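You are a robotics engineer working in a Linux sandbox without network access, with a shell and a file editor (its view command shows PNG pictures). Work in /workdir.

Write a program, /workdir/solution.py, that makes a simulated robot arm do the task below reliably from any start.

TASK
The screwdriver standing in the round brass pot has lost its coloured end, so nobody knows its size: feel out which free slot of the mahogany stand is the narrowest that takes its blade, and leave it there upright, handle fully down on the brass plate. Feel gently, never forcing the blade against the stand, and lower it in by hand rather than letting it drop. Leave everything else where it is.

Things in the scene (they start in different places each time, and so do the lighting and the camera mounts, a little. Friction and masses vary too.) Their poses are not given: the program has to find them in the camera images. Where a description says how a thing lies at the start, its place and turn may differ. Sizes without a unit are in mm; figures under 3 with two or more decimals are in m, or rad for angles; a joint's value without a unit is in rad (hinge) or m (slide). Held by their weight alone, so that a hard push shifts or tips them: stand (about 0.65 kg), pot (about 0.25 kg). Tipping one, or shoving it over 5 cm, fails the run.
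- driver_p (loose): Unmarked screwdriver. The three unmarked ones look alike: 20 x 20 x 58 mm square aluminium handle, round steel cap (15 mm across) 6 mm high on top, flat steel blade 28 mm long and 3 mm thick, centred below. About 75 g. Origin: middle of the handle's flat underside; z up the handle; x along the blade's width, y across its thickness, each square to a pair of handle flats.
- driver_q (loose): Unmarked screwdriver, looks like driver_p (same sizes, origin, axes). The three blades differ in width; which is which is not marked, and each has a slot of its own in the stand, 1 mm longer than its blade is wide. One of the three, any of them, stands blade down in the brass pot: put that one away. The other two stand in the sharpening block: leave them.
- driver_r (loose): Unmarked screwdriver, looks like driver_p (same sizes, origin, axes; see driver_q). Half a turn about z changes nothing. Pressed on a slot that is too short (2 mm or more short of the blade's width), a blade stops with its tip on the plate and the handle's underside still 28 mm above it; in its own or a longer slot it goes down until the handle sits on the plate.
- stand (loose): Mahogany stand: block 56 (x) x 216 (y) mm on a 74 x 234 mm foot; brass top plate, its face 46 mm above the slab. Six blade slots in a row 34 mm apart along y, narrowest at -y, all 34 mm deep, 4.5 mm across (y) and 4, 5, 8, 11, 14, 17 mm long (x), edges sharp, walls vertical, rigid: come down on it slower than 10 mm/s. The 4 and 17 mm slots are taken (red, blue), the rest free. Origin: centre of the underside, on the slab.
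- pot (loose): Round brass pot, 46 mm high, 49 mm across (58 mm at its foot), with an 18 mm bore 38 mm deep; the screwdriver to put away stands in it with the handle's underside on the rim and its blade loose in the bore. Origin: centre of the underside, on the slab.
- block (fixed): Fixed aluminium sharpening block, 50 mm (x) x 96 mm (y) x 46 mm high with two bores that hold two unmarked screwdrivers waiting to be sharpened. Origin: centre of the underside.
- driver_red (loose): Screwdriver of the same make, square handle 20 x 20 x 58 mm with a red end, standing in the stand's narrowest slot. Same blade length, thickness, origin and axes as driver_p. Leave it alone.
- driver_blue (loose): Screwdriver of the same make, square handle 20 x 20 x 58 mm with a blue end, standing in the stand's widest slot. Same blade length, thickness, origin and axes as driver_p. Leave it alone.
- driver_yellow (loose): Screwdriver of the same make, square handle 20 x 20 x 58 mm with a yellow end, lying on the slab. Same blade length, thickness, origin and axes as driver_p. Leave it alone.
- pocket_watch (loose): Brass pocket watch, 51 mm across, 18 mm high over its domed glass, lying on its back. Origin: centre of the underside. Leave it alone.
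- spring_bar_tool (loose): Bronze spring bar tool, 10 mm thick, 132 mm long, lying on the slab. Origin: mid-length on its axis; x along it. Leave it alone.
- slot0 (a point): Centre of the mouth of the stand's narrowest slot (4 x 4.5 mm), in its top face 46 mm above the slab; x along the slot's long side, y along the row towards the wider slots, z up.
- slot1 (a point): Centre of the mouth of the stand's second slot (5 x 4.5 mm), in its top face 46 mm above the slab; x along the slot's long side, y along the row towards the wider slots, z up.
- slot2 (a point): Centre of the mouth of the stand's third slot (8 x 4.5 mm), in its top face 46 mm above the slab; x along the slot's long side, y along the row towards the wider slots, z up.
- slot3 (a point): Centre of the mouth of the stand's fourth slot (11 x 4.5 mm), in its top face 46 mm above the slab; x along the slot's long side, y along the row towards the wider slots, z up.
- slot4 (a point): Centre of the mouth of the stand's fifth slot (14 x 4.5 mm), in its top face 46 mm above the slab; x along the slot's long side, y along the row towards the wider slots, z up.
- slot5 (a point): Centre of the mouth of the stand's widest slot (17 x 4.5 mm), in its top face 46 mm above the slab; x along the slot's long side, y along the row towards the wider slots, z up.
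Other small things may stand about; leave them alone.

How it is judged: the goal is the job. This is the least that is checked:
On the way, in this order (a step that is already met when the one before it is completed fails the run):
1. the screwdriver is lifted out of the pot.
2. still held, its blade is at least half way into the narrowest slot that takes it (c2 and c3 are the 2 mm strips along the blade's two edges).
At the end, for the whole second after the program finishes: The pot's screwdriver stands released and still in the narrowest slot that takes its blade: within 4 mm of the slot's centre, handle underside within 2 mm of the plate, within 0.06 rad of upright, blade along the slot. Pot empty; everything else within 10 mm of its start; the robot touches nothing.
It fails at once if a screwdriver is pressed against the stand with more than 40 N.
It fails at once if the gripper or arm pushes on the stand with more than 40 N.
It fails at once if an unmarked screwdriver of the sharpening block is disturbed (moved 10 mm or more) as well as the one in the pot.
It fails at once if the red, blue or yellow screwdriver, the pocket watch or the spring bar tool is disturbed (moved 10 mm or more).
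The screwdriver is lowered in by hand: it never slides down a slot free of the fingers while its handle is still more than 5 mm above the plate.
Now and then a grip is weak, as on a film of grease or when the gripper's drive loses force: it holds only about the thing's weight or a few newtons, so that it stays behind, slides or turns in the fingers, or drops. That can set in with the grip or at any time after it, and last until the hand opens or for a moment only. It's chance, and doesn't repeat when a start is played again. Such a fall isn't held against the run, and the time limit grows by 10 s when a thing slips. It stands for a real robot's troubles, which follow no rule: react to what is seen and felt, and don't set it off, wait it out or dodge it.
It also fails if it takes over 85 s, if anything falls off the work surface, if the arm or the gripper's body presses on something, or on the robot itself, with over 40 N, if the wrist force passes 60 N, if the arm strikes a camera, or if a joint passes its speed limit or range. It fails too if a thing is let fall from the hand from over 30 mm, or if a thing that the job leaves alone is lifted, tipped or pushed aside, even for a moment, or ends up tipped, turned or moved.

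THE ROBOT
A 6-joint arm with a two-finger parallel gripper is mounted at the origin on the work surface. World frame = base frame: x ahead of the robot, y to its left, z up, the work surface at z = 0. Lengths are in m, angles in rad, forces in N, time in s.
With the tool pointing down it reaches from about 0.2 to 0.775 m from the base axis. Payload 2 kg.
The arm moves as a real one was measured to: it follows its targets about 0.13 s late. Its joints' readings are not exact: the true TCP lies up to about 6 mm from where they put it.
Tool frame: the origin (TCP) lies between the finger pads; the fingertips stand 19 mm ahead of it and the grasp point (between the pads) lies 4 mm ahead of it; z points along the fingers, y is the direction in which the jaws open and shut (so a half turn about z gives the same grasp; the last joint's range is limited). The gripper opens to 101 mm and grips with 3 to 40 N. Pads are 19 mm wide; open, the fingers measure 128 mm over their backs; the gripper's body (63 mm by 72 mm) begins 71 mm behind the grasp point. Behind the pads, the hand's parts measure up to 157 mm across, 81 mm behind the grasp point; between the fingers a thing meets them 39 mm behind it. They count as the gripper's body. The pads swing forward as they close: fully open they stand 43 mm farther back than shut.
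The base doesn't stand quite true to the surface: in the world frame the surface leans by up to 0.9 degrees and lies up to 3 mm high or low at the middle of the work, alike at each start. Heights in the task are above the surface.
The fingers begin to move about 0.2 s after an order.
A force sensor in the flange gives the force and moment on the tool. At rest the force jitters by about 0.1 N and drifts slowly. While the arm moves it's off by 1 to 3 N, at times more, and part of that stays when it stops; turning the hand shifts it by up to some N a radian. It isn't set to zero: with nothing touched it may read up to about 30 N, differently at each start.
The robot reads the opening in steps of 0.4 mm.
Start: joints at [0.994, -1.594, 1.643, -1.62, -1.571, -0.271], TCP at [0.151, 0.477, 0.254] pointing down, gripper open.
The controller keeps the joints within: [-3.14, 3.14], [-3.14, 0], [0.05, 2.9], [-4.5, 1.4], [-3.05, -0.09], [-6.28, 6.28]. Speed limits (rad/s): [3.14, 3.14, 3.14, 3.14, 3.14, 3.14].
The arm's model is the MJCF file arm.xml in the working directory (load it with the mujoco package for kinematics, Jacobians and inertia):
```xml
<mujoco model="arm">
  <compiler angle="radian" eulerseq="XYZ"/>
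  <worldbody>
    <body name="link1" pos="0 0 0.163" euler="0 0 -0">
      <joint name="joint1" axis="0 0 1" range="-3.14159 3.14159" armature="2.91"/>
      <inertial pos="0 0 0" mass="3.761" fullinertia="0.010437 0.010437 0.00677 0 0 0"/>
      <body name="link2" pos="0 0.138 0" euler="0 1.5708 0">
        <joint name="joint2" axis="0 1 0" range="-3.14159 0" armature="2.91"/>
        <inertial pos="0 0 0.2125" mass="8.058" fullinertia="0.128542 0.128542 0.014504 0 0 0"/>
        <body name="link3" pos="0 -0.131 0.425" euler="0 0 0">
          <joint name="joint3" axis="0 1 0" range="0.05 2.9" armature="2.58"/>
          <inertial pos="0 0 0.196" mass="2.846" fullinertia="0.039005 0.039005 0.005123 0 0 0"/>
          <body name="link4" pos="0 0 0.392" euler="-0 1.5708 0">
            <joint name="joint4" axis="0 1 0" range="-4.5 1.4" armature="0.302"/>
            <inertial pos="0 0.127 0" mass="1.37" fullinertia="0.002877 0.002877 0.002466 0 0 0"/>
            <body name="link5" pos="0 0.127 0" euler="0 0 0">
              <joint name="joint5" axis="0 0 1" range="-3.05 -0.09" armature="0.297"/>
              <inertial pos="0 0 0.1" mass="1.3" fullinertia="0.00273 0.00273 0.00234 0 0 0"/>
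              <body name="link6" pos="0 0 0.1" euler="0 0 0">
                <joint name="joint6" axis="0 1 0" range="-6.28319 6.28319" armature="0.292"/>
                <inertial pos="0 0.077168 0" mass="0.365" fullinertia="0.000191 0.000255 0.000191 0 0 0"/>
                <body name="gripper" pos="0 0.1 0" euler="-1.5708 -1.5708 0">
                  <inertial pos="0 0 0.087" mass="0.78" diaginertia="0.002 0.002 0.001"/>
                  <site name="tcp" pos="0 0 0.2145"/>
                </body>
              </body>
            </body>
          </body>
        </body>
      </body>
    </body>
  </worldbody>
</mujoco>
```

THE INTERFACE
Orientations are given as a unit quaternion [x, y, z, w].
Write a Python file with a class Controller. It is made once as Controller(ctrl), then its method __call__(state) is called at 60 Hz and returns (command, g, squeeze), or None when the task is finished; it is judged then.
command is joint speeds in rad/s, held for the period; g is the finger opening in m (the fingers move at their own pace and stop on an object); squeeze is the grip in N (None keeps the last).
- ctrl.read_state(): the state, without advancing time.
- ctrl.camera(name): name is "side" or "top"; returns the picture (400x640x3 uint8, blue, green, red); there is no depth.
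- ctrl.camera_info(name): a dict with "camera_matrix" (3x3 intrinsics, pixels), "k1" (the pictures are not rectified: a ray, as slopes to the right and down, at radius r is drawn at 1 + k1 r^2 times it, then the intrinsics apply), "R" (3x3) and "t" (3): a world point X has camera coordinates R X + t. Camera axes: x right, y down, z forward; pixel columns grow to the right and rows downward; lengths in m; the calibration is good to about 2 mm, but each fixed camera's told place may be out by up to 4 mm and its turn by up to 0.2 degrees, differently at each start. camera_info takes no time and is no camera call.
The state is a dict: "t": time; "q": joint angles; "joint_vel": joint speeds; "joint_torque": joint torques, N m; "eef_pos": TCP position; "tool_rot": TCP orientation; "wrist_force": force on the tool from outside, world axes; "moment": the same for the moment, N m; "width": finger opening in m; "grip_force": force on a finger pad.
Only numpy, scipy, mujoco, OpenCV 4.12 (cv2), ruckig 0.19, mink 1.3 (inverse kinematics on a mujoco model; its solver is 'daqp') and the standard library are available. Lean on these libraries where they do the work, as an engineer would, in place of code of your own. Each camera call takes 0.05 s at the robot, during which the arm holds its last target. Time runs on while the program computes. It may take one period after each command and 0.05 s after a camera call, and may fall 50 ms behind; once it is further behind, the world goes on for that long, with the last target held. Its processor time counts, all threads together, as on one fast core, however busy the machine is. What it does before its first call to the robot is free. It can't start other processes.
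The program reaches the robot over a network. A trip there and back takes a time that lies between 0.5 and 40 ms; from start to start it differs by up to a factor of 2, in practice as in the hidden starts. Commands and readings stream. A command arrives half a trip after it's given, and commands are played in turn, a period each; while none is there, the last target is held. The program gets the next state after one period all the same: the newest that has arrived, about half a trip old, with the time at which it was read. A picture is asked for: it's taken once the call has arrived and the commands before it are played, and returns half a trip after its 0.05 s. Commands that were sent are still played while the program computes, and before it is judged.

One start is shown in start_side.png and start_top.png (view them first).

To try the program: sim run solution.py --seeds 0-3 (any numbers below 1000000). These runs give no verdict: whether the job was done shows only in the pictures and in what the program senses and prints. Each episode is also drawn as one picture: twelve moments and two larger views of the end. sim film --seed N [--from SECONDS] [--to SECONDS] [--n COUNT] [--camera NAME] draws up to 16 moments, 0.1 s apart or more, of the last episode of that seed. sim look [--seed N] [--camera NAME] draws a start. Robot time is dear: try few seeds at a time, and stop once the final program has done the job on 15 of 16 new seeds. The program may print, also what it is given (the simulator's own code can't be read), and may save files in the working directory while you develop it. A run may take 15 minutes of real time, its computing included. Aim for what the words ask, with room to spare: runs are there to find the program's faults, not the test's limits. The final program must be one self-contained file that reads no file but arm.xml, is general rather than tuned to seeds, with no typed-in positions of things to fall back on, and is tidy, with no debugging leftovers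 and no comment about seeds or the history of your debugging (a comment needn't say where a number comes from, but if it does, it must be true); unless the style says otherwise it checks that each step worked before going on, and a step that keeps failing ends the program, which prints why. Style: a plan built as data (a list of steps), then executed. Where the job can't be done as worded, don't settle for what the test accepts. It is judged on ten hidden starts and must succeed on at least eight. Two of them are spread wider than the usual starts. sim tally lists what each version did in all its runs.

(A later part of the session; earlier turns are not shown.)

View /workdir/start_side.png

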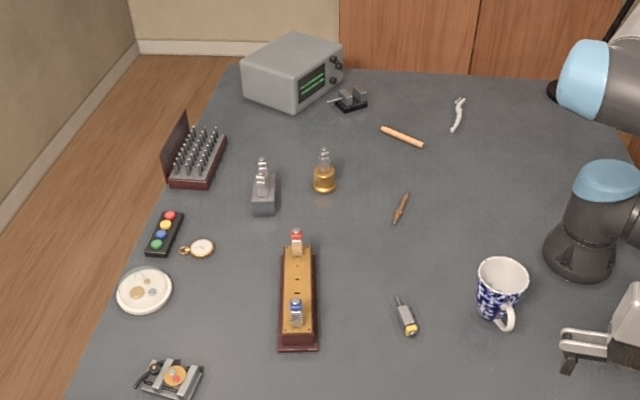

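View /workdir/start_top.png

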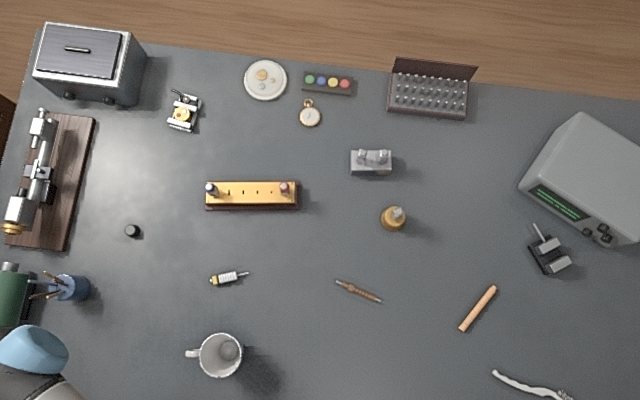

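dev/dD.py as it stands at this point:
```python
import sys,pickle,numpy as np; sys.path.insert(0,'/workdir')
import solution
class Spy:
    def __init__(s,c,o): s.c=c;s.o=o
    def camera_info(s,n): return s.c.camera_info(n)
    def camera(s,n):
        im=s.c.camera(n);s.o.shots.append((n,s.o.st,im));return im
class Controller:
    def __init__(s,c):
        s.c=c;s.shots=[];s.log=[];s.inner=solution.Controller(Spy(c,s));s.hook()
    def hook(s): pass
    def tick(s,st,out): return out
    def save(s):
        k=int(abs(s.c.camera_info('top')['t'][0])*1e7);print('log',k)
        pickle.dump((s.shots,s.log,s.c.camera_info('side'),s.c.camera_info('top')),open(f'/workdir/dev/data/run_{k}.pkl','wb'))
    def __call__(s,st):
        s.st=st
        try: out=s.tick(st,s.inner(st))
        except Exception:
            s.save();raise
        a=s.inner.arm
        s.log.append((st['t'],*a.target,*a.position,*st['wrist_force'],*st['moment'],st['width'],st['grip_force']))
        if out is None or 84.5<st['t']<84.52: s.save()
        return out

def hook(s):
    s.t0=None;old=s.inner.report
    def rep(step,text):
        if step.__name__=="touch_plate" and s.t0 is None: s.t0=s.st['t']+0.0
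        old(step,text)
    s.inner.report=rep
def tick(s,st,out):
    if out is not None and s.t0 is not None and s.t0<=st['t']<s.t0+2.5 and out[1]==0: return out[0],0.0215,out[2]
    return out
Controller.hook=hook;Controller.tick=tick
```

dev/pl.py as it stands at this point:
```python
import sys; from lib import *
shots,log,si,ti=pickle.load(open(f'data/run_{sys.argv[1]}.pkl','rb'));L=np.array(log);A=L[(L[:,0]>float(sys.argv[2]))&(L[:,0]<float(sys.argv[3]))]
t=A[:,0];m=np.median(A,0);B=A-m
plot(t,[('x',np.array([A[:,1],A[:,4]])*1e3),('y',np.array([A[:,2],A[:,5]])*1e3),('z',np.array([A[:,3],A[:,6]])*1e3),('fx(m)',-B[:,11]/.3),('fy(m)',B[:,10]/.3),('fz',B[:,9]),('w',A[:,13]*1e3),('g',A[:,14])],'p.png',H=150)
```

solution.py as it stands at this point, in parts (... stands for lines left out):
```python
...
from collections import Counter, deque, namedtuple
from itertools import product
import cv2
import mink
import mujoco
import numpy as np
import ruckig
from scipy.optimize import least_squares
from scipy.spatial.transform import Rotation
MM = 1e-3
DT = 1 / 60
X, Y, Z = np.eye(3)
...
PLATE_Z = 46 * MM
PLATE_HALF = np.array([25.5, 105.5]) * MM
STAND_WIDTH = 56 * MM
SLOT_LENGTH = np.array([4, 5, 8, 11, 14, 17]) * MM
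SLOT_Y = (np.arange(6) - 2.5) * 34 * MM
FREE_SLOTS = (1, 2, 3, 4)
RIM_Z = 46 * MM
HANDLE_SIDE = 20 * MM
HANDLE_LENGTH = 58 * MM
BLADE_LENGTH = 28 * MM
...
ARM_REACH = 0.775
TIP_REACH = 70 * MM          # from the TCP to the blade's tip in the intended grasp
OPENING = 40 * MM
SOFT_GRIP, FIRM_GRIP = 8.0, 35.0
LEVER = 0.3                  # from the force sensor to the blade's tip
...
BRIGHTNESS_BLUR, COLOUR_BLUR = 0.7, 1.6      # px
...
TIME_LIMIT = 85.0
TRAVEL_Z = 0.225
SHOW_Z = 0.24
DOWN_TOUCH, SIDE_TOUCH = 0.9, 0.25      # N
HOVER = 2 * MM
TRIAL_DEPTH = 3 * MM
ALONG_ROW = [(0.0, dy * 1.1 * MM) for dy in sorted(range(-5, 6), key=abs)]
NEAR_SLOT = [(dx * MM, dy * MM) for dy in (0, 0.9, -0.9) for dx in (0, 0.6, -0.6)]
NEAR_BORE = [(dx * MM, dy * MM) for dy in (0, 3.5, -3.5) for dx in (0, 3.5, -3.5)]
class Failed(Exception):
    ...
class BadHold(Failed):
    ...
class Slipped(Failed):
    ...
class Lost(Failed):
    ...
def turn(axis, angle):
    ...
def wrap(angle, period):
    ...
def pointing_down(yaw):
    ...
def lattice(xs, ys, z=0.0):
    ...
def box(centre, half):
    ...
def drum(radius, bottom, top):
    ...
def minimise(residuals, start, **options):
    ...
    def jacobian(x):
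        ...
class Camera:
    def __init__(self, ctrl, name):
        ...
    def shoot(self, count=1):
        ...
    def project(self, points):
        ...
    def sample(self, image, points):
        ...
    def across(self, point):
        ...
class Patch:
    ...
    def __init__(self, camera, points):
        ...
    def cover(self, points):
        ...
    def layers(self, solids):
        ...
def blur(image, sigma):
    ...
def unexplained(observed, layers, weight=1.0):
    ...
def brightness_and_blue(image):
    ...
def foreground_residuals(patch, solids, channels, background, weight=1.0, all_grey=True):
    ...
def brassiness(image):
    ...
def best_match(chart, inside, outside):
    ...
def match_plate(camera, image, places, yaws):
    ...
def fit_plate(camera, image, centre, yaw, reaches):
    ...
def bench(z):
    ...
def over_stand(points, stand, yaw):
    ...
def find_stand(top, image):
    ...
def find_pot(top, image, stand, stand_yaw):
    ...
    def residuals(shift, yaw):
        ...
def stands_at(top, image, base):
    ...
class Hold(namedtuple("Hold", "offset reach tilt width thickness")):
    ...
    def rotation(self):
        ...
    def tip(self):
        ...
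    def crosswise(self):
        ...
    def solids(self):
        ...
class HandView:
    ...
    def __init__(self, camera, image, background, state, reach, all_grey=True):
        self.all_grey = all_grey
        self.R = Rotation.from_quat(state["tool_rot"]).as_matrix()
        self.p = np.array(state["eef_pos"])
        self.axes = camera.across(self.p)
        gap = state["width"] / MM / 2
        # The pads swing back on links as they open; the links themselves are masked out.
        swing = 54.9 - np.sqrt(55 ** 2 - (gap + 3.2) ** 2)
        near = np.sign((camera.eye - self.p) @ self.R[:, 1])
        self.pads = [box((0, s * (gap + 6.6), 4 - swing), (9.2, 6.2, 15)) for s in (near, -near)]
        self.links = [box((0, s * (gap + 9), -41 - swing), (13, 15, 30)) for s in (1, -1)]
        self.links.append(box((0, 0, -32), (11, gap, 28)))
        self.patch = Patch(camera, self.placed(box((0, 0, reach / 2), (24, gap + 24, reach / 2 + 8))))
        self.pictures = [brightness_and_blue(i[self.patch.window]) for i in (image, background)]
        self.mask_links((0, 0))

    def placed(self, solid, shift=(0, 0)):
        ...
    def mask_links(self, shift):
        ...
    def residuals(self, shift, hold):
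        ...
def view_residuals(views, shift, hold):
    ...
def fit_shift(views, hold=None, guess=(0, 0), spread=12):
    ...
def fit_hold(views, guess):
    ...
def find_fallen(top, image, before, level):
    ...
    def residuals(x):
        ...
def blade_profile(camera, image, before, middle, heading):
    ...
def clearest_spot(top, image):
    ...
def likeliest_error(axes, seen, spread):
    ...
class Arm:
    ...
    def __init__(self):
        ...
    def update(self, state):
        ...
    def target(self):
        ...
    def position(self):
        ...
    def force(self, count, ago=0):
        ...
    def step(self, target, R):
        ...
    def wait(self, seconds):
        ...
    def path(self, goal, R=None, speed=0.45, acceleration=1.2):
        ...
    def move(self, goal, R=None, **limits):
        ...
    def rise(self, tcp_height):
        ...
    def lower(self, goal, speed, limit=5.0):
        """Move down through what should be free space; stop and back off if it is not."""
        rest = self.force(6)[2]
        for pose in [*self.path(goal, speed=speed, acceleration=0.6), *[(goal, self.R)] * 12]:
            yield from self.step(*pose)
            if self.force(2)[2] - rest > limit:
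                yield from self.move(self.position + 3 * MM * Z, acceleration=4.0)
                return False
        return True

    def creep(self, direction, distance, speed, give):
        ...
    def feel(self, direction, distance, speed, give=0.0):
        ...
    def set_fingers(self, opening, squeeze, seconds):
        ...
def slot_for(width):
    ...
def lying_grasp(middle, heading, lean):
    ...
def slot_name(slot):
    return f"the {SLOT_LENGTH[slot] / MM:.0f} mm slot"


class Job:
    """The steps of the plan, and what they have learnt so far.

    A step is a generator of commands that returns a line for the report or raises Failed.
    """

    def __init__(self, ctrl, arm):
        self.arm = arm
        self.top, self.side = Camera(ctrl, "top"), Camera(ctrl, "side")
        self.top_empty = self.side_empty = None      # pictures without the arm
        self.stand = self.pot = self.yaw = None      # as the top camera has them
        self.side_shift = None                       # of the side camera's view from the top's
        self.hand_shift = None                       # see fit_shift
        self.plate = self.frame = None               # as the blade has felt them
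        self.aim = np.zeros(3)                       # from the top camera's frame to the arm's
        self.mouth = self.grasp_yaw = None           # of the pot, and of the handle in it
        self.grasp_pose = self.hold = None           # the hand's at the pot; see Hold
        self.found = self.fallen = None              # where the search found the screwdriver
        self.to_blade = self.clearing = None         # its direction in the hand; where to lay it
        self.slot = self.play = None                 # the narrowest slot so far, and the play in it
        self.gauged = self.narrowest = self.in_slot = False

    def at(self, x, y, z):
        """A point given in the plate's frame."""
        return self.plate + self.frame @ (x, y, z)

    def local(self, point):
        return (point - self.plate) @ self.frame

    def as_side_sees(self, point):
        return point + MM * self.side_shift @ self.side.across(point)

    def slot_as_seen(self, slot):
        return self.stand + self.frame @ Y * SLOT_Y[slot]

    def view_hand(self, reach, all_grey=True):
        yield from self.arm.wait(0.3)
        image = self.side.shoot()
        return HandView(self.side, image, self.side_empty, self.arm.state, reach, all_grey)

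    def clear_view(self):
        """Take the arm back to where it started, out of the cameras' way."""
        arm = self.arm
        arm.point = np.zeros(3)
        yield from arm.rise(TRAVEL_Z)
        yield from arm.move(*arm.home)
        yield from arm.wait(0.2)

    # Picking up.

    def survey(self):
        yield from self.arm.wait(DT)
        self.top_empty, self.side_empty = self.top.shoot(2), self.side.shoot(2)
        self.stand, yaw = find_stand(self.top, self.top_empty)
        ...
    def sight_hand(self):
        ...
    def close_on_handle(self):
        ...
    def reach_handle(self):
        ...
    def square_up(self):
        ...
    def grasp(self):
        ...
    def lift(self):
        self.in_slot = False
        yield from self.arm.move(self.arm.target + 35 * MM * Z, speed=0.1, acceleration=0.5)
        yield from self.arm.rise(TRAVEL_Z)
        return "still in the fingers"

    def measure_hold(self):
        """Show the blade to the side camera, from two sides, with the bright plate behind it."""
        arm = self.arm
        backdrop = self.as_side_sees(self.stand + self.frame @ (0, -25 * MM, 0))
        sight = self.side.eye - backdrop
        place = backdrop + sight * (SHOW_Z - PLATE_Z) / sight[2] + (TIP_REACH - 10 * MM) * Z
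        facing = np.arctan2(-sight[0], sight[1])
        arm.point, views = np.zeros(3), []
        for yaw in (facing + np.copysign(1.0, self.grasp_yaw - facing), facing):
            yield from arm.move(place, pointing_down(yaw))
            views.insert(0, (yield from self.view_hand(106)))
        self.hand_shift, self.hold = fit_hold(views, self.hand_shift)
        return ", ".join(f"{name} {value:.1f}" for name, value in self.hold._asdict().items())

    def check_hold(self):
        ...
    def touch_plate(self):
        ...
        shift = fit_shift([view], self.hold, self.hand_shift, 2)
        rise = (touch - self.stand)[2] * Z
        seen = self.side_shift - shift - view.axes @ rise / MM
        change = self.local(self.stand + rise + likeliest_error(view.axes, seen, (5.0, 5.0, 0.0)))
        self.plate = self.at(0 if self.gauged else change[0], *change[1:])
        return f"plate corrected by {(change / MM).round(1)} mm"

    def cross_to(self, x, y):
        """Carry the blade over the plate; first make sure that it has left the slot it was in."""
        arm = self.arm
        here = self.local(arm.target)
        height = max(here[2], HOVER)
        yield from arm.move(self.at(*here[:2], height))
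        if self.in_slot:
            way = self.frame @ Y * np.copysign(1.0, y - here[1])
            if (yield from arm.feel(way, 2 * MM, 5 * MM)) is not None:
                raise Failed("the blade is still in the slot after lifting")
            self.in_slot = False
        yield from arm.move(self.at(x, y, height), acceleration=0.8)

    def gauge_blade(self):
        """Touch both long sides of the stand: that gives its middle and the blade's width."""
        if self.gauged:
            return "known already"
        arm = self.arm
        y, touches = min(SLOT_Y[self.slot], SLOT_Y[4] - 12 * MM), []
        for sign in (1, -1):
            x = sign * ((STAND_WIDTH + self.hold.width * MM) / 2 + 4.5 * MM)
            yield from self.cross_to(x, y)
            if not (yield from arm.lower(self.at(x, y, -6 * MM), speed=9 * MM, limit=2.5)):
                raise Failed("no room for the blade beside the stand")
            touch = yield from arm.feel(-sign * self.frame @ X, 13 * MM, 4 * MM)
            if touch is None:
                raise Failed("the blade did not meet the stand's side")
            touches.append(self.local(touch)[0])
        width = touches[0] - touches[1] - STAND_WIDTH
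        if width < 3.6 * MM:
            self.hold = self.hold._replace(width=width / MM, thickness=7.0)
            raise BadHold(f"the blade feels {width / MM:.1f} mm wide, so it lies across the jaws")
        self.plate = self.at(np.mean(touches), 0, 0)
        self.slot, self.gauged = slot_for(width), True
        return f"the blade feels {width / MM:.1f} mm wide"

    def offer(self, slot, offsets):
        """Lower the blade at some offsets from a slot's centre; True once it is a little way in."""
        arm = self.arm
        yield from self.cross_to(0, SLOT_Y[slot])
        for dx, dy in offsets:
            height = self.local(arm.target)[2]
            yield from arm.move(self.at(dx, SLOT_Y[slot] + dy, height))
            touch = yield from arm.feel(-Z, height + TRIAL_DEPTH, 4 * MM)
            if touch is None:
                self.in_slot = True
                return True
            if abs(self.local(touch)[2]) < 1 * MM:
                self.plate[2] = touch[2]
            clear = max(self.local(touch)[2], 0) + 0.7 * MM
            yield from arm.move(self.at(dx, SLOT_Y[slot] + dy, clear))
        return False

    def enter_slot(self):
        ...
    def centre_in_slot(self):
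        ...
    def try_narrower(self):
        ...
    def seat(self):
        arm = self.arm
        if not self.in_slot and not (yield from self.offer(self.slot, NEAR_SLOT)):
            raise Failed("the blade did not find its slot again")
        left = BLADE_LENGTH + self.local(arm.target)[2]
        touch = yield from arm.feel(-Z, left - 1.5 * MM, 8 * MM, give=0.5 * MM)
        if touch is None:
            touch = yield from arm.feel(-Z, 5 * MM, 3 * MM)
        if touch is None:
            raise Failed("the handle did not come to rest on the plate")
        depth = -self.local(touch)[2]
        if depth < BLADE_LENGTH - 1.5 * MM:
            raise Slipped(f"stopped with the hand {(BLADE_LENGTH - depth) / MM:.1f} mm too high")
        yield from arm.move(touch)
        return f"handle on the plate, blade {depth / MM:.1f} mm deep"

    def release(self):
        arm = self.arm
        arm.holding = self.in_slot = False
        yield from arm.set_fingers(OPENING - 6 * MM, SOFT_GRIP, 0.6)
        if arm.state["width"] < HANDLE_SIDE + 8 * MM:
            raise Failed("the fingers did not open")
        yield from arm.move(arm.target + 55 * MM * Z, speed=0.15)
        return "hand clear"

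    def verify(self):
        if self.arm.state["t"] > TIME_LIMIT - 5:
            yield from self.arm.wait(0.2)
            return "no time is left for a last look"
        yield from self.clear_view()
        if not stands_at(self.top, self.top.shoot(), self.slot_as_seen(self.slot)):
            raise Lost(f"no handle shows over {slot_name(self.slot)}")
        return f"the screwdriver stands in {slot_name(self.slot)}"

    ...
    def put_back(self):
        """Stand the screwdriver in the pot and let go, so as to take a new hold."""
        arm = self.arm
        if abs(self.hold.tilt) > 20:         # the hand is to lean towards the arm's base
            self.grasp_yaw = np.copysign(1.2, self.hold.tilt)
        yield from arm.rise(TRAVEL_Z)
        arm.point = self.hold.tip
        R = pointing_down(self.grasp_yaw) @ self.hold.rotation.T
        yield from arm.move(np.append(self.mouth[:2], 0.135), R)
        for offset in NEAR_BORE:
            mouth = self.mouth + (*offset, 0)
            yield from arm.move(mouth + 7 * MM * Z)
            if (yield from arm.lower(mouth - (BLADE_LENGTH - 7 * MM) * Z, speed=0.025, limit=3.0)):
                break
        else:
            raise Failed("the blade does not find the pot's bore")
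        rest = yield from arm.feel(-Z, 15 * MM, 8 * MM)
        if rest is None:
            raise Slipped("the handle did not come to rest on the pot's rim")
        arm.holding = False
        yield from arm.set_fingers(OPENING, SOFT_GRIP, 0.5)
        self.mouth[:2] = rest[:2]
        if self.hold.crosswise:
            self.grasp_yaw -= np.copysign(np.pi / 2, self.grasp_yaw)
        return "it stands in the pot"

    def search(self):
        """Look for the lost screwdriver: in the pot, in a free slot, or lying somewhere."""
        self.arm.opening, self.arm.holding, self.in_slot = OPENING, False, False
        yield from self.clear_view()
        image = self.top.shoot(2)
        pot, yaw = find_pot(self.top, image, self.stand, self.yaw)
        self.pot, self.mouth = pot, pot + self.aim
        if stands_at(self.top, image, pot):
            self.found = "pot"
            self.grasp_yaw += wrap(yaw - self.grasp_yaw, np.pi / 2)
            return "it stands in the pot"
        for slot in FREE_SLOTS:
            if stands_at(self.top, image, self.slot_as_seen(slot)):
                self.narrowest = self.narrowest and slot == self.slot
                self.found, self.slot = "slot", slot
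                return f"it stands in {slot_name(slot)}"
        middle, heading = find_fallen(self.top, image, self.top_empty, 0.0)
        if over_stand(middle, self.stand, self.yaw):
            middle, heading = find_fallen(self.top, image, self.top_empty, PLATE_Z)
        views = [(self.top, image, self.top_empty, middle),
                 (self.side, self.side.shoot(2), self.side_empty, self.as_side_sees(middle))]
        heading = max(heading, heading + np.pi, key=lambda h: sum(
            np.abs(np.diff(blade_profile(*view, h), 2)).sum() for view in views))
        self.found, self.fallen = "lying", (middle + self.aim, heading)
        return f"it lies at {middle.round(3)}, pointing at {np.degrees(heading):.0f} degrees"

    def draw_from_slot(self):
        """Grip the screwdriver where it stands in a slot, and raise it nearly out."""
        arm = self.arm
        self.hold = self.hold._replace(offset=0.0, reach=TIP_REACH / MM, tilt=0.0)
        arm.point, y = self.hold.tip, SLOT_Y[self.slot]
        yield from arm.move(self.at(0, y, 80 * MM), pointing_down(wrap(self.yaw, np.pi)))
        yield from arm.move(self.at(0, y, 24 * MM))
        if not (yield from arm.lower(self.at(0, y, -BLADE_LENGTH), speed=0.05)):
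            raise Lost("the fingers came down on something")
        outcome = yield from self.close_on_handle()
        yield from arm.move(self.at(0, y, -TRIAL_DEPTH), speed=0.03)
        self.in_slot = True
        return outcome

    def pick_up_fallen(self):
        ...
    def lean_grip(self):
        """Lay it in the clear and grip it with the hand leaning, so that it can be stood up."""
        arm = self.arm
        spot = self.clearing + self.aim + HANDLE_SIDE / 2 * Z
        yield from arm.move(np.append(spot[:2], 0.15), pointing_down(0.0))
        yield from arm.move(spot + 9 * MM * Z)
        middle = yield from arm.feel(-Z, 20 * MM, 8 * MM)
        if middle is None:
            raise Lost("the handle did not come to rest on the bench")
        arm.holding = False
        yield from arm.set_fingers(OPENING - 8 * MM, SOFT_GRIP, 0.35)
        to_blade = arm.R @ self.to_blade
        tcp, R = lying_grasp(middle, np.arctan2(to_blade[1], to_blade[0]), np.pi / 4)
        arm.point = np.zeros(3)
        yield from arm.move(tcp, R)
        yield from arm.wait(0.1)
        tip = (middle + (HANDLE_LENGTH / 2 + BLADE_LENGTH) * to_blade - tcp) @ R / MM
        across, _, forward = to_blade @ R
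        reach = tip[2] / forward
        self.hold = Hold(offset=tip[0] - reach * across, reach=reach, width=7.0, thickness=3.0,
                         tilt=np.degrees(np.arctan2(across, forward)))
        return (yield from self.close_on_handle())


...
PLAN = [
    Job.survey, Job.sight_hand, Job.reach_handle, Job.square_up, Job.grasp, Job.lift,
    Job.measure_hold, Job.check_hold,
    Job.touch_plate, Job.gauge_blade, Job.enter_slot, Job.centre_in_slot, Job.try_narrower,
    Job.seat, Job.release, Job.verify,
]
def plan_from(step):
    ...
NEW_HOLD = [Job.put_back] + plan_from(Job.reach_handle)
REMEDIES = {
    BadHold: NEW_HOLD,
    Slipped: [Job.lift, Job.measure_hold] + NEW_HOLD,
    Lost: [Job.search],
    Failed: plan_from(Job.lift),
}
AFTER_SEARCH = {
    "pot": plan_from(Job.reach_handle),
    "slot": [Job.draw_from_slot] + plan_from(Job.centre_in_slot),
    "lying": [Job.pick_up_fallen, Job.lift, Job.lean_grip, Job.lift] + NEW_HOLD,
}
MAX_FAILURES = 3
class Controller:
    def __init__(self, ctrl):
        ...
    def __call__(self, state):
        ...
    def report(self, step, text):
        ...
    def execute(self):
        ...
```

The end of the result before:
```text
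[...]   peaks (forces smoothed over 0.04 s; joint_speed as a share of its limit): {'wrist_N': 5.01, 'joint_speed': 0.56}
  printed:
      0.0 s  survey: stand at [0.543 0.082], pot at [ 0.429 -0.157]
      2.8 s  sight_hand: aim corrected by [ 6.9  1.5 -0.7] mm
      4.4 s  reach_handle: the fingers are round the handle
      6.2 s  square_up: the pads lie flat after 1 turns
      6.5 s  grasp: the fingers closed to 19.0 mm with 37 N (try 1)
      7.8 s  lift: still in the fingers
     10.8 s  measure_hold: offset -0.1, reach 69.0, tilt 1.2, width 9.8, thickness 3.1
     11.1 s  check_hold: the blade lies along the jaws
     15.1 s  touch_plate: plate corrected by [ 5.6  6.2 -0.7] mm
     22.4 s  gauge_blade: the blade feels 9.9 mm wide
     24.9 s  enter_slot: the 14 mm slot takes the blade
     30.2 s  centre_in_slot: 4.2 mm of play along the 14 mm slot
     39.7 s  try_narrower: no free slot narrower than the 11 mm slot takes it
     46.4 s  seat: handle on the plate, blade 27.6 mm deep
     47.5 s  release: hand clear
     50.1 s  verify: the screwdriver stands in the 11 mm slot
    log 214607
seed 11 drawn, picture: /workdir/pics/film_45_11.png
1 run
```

```bash
cd /workdir; sim film --seed 10 --from 14 --to 44 --n 16 --camera side; cd dev; python - <<'E'
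import pickle,numpy as np,cv2,lib
shots,log,si,ti=pickle.load(open('data/run_656367.pkl','rb'));S=lib.Cam(si);T=lib.Cam(ti);o=[]
for n,st,im in shots:
    if st['t']>20 and n=='side': o.append(lib.crop(im,S.proj(st['eef_pos']-[0,0,.03]),120,120,4));print(st['t'],st['width'])
im=[s[2] for s in shots if s[0]=='top'][2];o.append(lib.crop(im,T.proj([.579,.077,.046]),120,120,4))
cv2.imwrite('a.png',lib.grid(o,3))
E
```

View /workdir/dev/a.png

View /workdir/pics/film_44_10.png

```text
picture: /workdir/pics/part_0_10.png
21.7333 0.017901
23.0667 0.017901
32.5 0.017901
33.8333 0.017901
```

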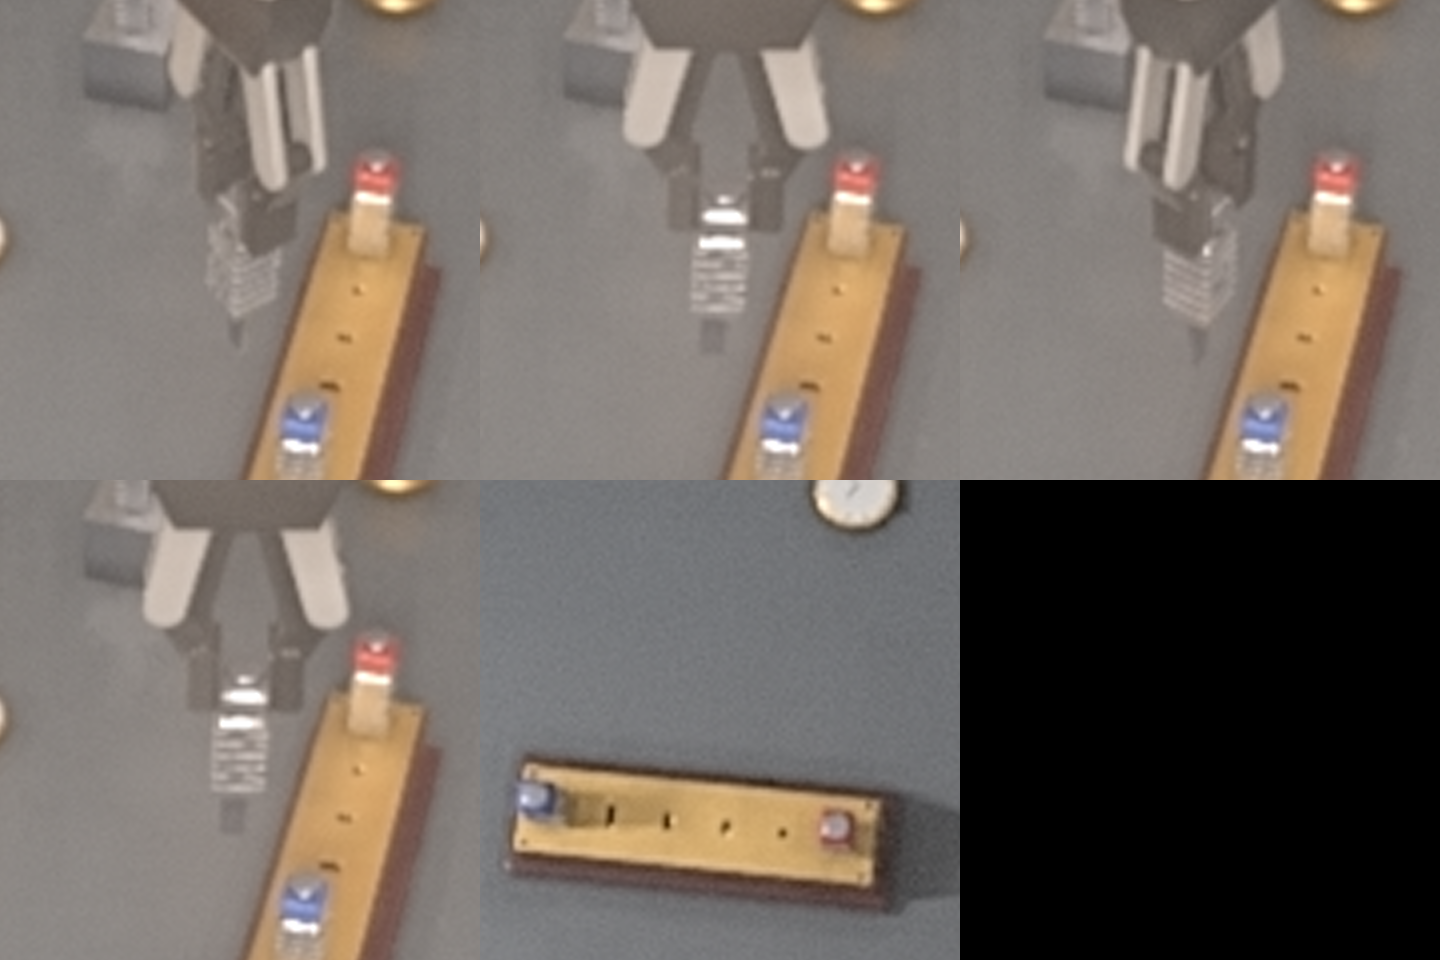

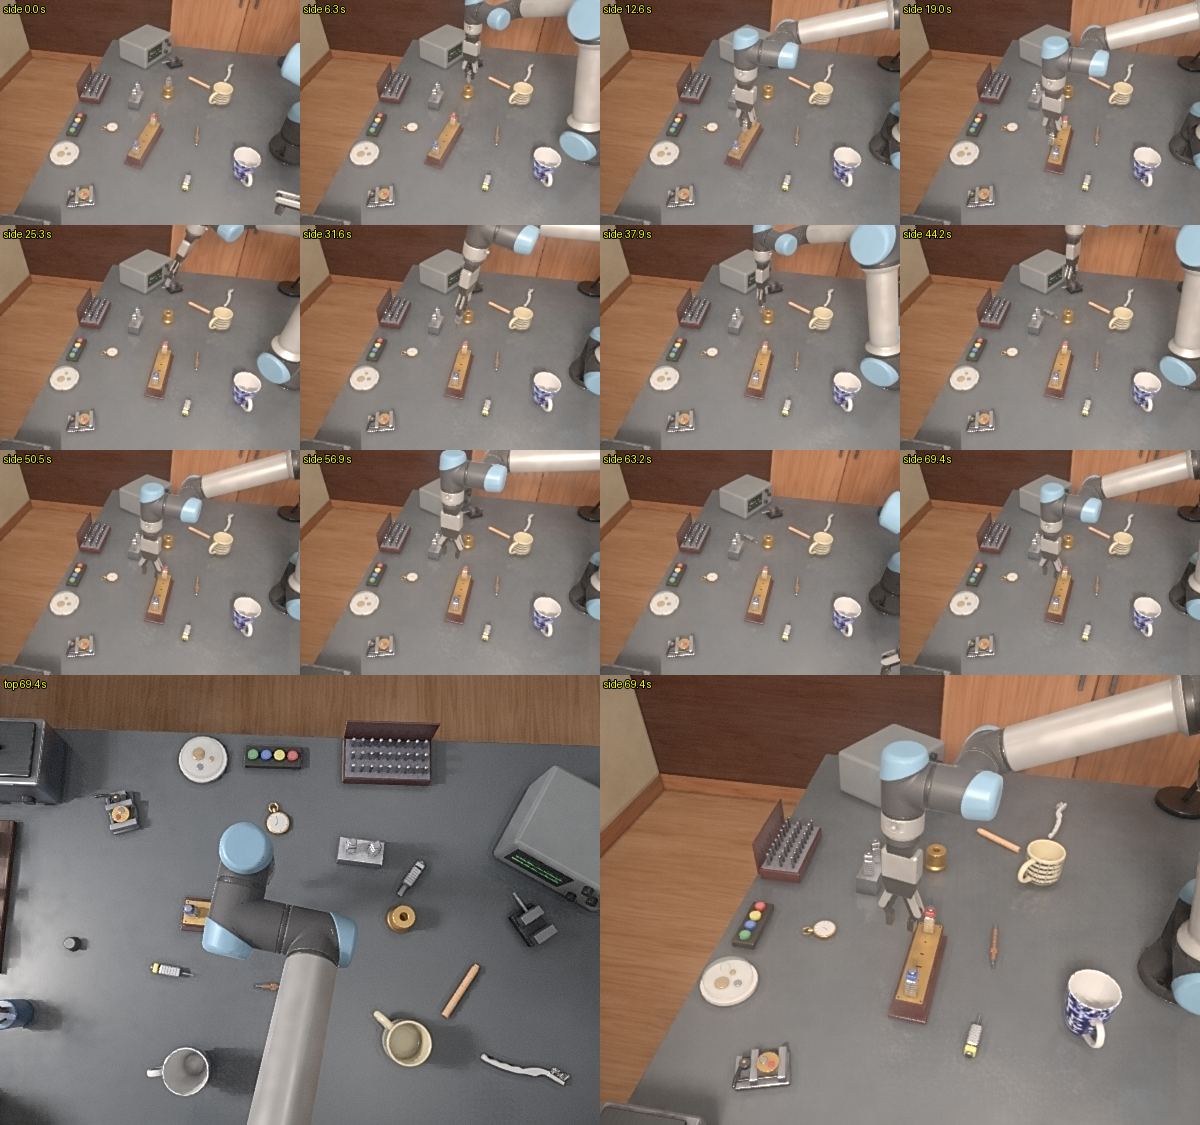

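```bash
cd /workdir; python - <<'E'
s=open('solution.py').read()
def rep(a,b):
    global s
    assert s.count(a)==1,(s.count(a),a)
    s=s.replace(a,b)
def between(a,b,new):
    global s
    i=s.index(a);j=s.index(b,i) if b else len(s)
    s=s[:i]+new+s[j:]
between('    def cross_to','    def gauge_blade','''    def cross_to(self, x, y):
        """Carry the blade over the plate.

        If it comes up from below the plate's face it may have slid in the fingers meanwhile,
        and would drag the stand along, so the first of the way is felt out.
        """
        arm = self.arm
        here = self.local(arm.target)
        height = max(here[2], HOVER)
        yield from arm.move(self.at(*here[:2], height))
        if here[2] < -1 * MM:
            way = self.frame @ (x - here[0], y - here[1], 0)
            if (yield from arm.feel(way / np.linalg.norm(way), 2 * MM, 6 * MM)) is not None:
                raise Failed("the blade still hangs below the plate after lifting")
        yield from arm.move(self.at(x, y, height), acceleration=0.8)

''')
rep('''                self.in_slot = True
                return True''','''                return True''')
rep('''        if not self.in_slot and not (yield from self.offer(self.slot, NEAR_SLOT)):''','''        in_slot = self.local(arm.target)[2] < -1 * MM
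        if not in_slot and not (yield from self.offer(self.slot, NEAR_SLOT)):''')
rep("self.gauged = self.narrowest = self.in_slot = False","self.gauged = self.narrowest = False")
rep('''        self.in_slot = False
        yield from self.arm.move(self.arm.target + 35''','''        yield from self.arm.move(self.arm.target + 35''')
rep("arm.holding = self.in_slot = False","arm.holding = False")
rep("self.arm.opening, self.arm.holding, self.in_slot = OPENING, False, False","self.arm.opening, self.arm.holding = OPENING, False")
rep('''        self.in_slot = True
''','')
assert 'self.in_slot' not in s
rep('''        self.hand_shift, self.hold = fit_hold(views, self.hand_shift)
''','''        shift, hold = fit_hold(views, self.hand_shift)
        if max(abs(hold.offset), hold.width, hold.thickness) > 20 or not 45 < hold.reach < 118:
            raise Failed("the pictures do not show how the screwdriver sits in the hand")
        self.hand_shift, self.hold = shift, hold
''')
between('    def clear_view','    # Picking up','''    def look_from_above(self):
        """Take the arm back to where it started, out of the way, and return the top picture."""
        arm = self.arm
        arm.point = np.zeros(3)
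        yield from arm.rise(TRAVEL_Z)
        yield from arm.move(*arm.home)
        yield from arm.wait(0.2)
        image = self.top.shoot(2)
        moved = np.linalg.norm(find_stand(self.top, image)[0] - self.stand)
        if moved > 10 * MM:
            raise Failed(f"the stand has been moved by {moved / MM:.0f} mm")
        return image

''')
rep('''        yield from self.clear_view()
        if not stands_at(self.top, self.top.shoot(), self''','''        image = yield from self.look_from_above()
        if not stands_at(self.top, image, self''')
rep('''        yield from self.clear_view()
        image = self.top.shoot(2)
''','''        image = yield from self.look_from_above()
''')
rep("> TIME_LIMIT - 5:","> TIME_LIMIT - 6:")
rep('''        self.patch = Patch(camera, self.placed(box((0, 0, reach / 2), (24, gap + 24, reach / 2 + 8))))
''','''        region = box((0, 0, reach / 2), (24, gap + 24, reach / 2 + 8))
        self.patch = Patch(camera, self.placed(region))
''')
rep("so the first of the way is felt out","so the first 2 mm are felt out")
open('solution.py','w').write(s)
E
sim run dev/dD.py --seeds 10 | cut -c1-150
```

```text
seed 10: ran (32.85 s, 1.15 s of it while the program computed)
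  peaks (forces smoothed over 0.04 s; joint_speed as a share of its limit): {'wrist_N': 9.6, 'joint_speed': 0.6}
  printed:
      0.0 s  survey: stand at [0.579 0.077], pot at [ 0.524 -0.273]
      3.1 s  sight_hand: aim corrected by [ 2.   3.2 -1.5] mm
      4.7 s  reach_handle: the fingers are round the handle
      5.3 s  square_up: the pads lie flat after 0 turns
      5.6 s  grasp: the fingers closed to 19.3 mm with 37 N (try 1)
      6.9 s  lift: still in the fingers
     10.1 s  measure_hold: offset -3.8, reach 68.2, tilt 3.5, width 10.0, thickness 3.5
     10.4 s  check_hold: the blade lies along the jaws
     14.4 s  touch_plate: plate corrected by [-1.   5.9 -0.2] mm
     20.4 s  gauge_blade: FAILED, no room for the blade beside the stand
     21.6 s  lift: still in the fingers
     24.1 s  measure_hold: FAILED, the pictures do not show how the screwdriver sits in the hand
     25.0 s  lift: still in the fingers
     27.6 s  measure_hold: FAILED, the pictures do not show how the screwdriver sits in the hand
     28.6 s  lift: still in the fingers
     31.1 s  measure_hold: FAILED, the pictures do not show how the screwdriver sits in the hand
    Giving up: measure_hold has failed 3 times.
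    log 656367
seed 10 drawn, picture: /workdir/pics/film_46_10.png
1 run
```

```bash
cd /workdir; sim film --seed 10 --from 14.3 --to 21 --n 12 --camera side; cd dev; python pl.py 656367 14 21.5; ls -t ../pics | head -2
```

View /workdir/dev/p.png

```text
picture: /workdir/pics/part_1_10.png
part_1_10.png
film_46_10.png
```

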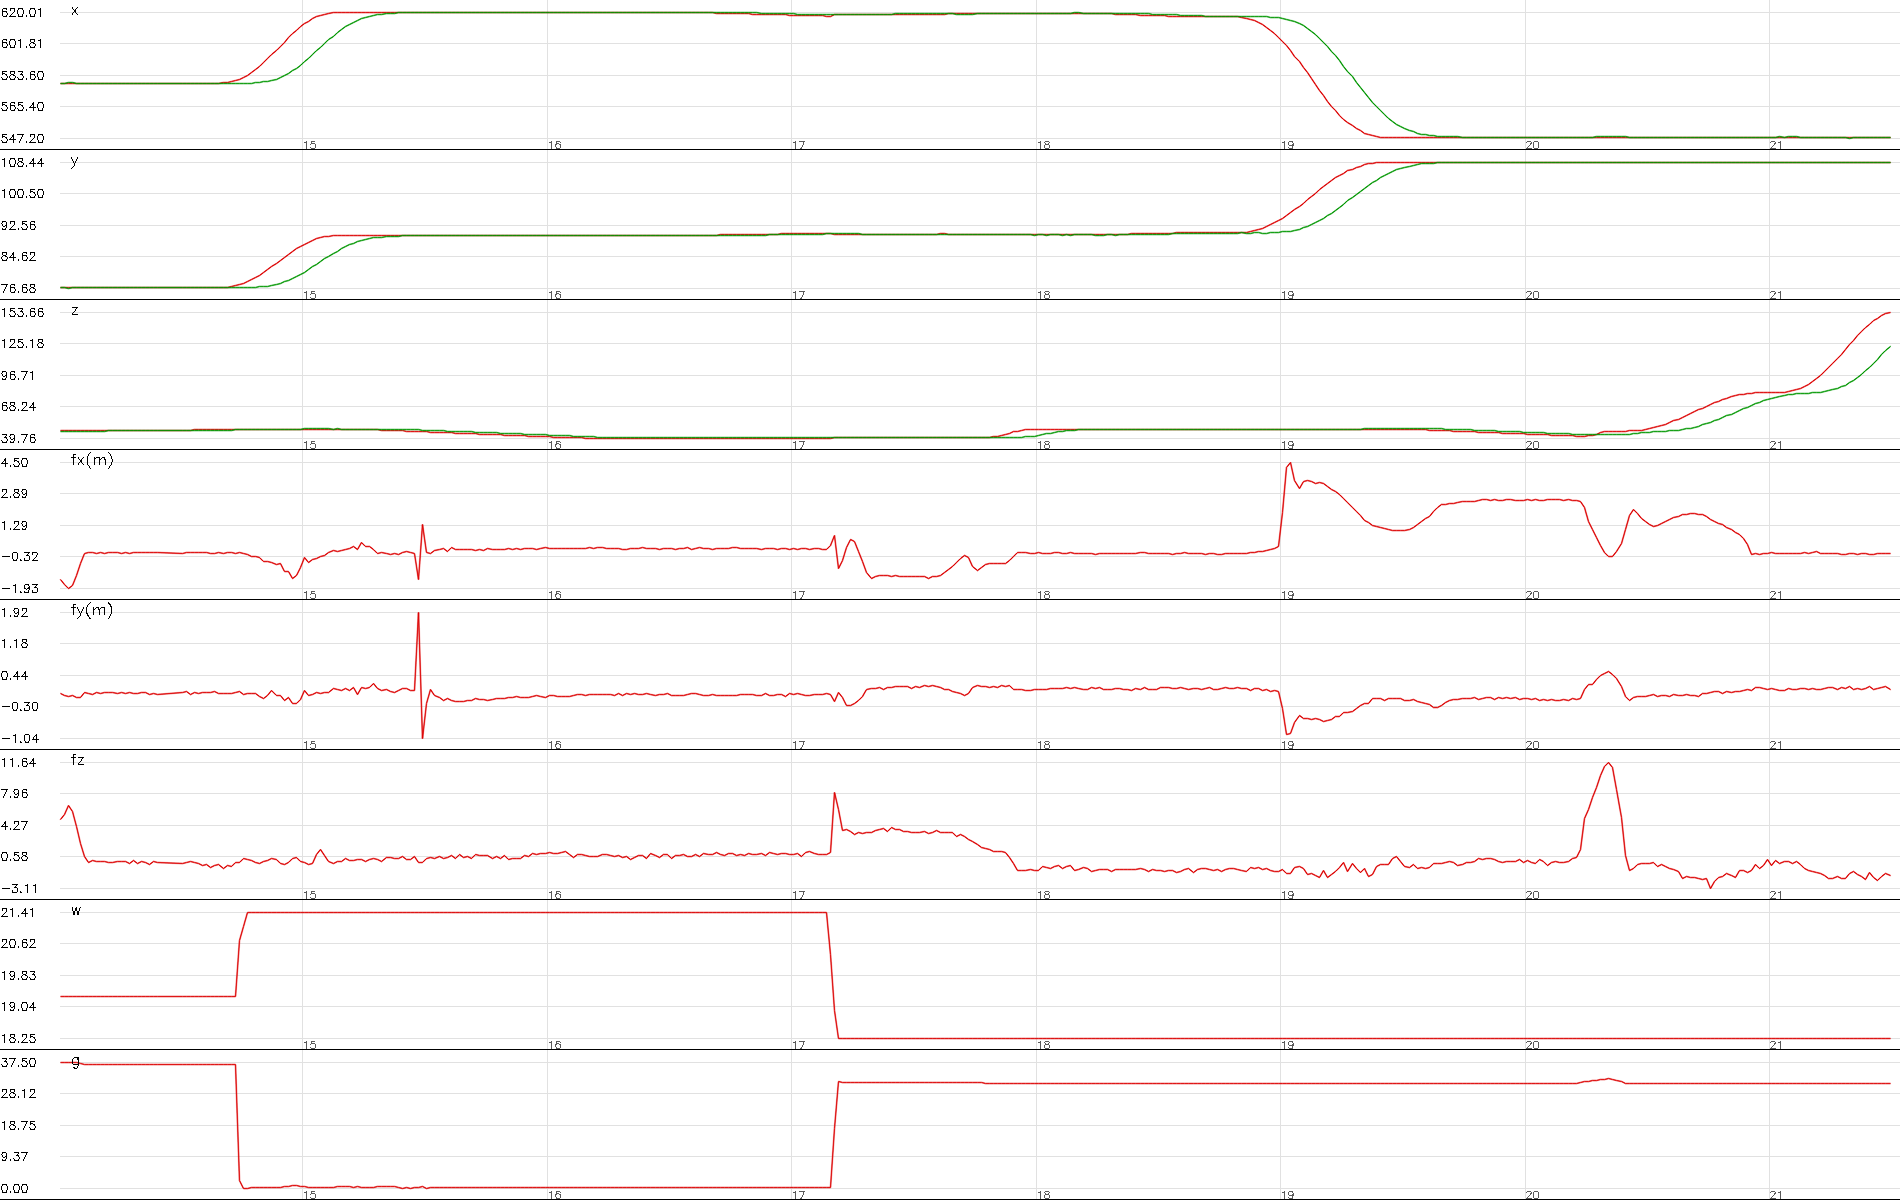

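```bash
cd /workdir; python - <<'E'
s=open('solution.py').read()
def rep(a,b):
    global s
    assert s.count(a)==1,(s.count(a),a)
    s=s.replace(a,b)
rep("so the first 2 mm are felt out","so it creeps until it is over solid plate")
rep('''            if (yield from arm.feel(way / np.linalg.norm(way), 2 * MM, 6 * MM)) is not None:''','''            outside = abs(here[0]) - (STAND_WIDTH + self.hold.width * MM) / 2
            distance = max(2 * MM, outside + 3.5 * MM)
            if (yield from arm.feel(way / np.linalg.norm(way), distance, 7 * MM)) is not None:''')
open('solution.py','w').write(s)
E
sim run dev/dD.py --seeds 10 | cut -c1-150
```

```text
seed 10: ran (69.61 s, 0.91 s of it while the program computed)
  peaks (forces smoothed over 0.04 s; joint_speed as a share of its limit): {'wrist_N': 4.58, 'joint_speed': 0.57}
  printed:
      0.0 s  survey: stand at [0.579 0.077], pot at [ 0.524 -0.273]
      3.1 s  sight_hand: aim corrected by [ 2.   3.2 -1.5] mm
      4.7 s  reach_handle: the fingers are round the handle
      5.3 s  square_up: the pads lie flat after 0 turns
      5.6 s  grasp: the fingers closed to 19.3 mm with 37 N (try 1)
      6.9 s  lift: still in the fingers
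     10.1 s  measure_hold: offset -3.8, reach 68.2, tilt 3.5, width 10.0, thickness 3.5
     10.4 s  check_hold: the blade lies along the jaws
     14.4 s  touch_plate: plate corrected by [-1.   5.9 -0.2] mm
     19.0 s  gauge_blade: FAILED, the blade still hangs below the plate after lifting
     20.2 s  lift: still in the fingers
     22.7 s  measure_hold: offset -3.8, reach 93.6, tilt 2.8, width 9.7, thickness 2.8
     23.0 s  check_hold: FAILED, the screwdriver has moved in the fingers
     28.2 s  put_back: it stands in the pot
     30.0 s  reach_handle: the fingers are round the handle
     30.5 s  square_up: the pads lie flat after 0 turns
     30.8 s  grasp: the fingers closed to 19.0 mm with 38 N (try 1)
     32.1 s  lift: still in the fingers
     35.4 s  measure_hold: offset -1.4, reach 67.6, tilt 2.1, width 9.7, thickness 4.1
     35.6 s  check_hold: the blade lies along the jaws
     39.5 s  touch_plate: plate corrected by [-0.   0.2  0.6] mm
     47.9 s  gauge_blade: the blade feels 9.8 mm wide
     51.3 s  enter_slot: the 11 mm slot takes the blade
     54.9 s  centre_in_slot: 1.1 mm of play along the 11 mm slot
     57.5 s  try_narrower: no free slot narrower than the 11 mm slot takes it
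     64.2 s  seat: handle on the plate, blade 27.6 mm deep
     65.3 s  release: hand clear
     67.9 s  verify: the screwdriver stands in the 11 mm slot
    log 656367
seed 10 drawn, picture: /workdir/pics/film_47_10.png
1 run
```

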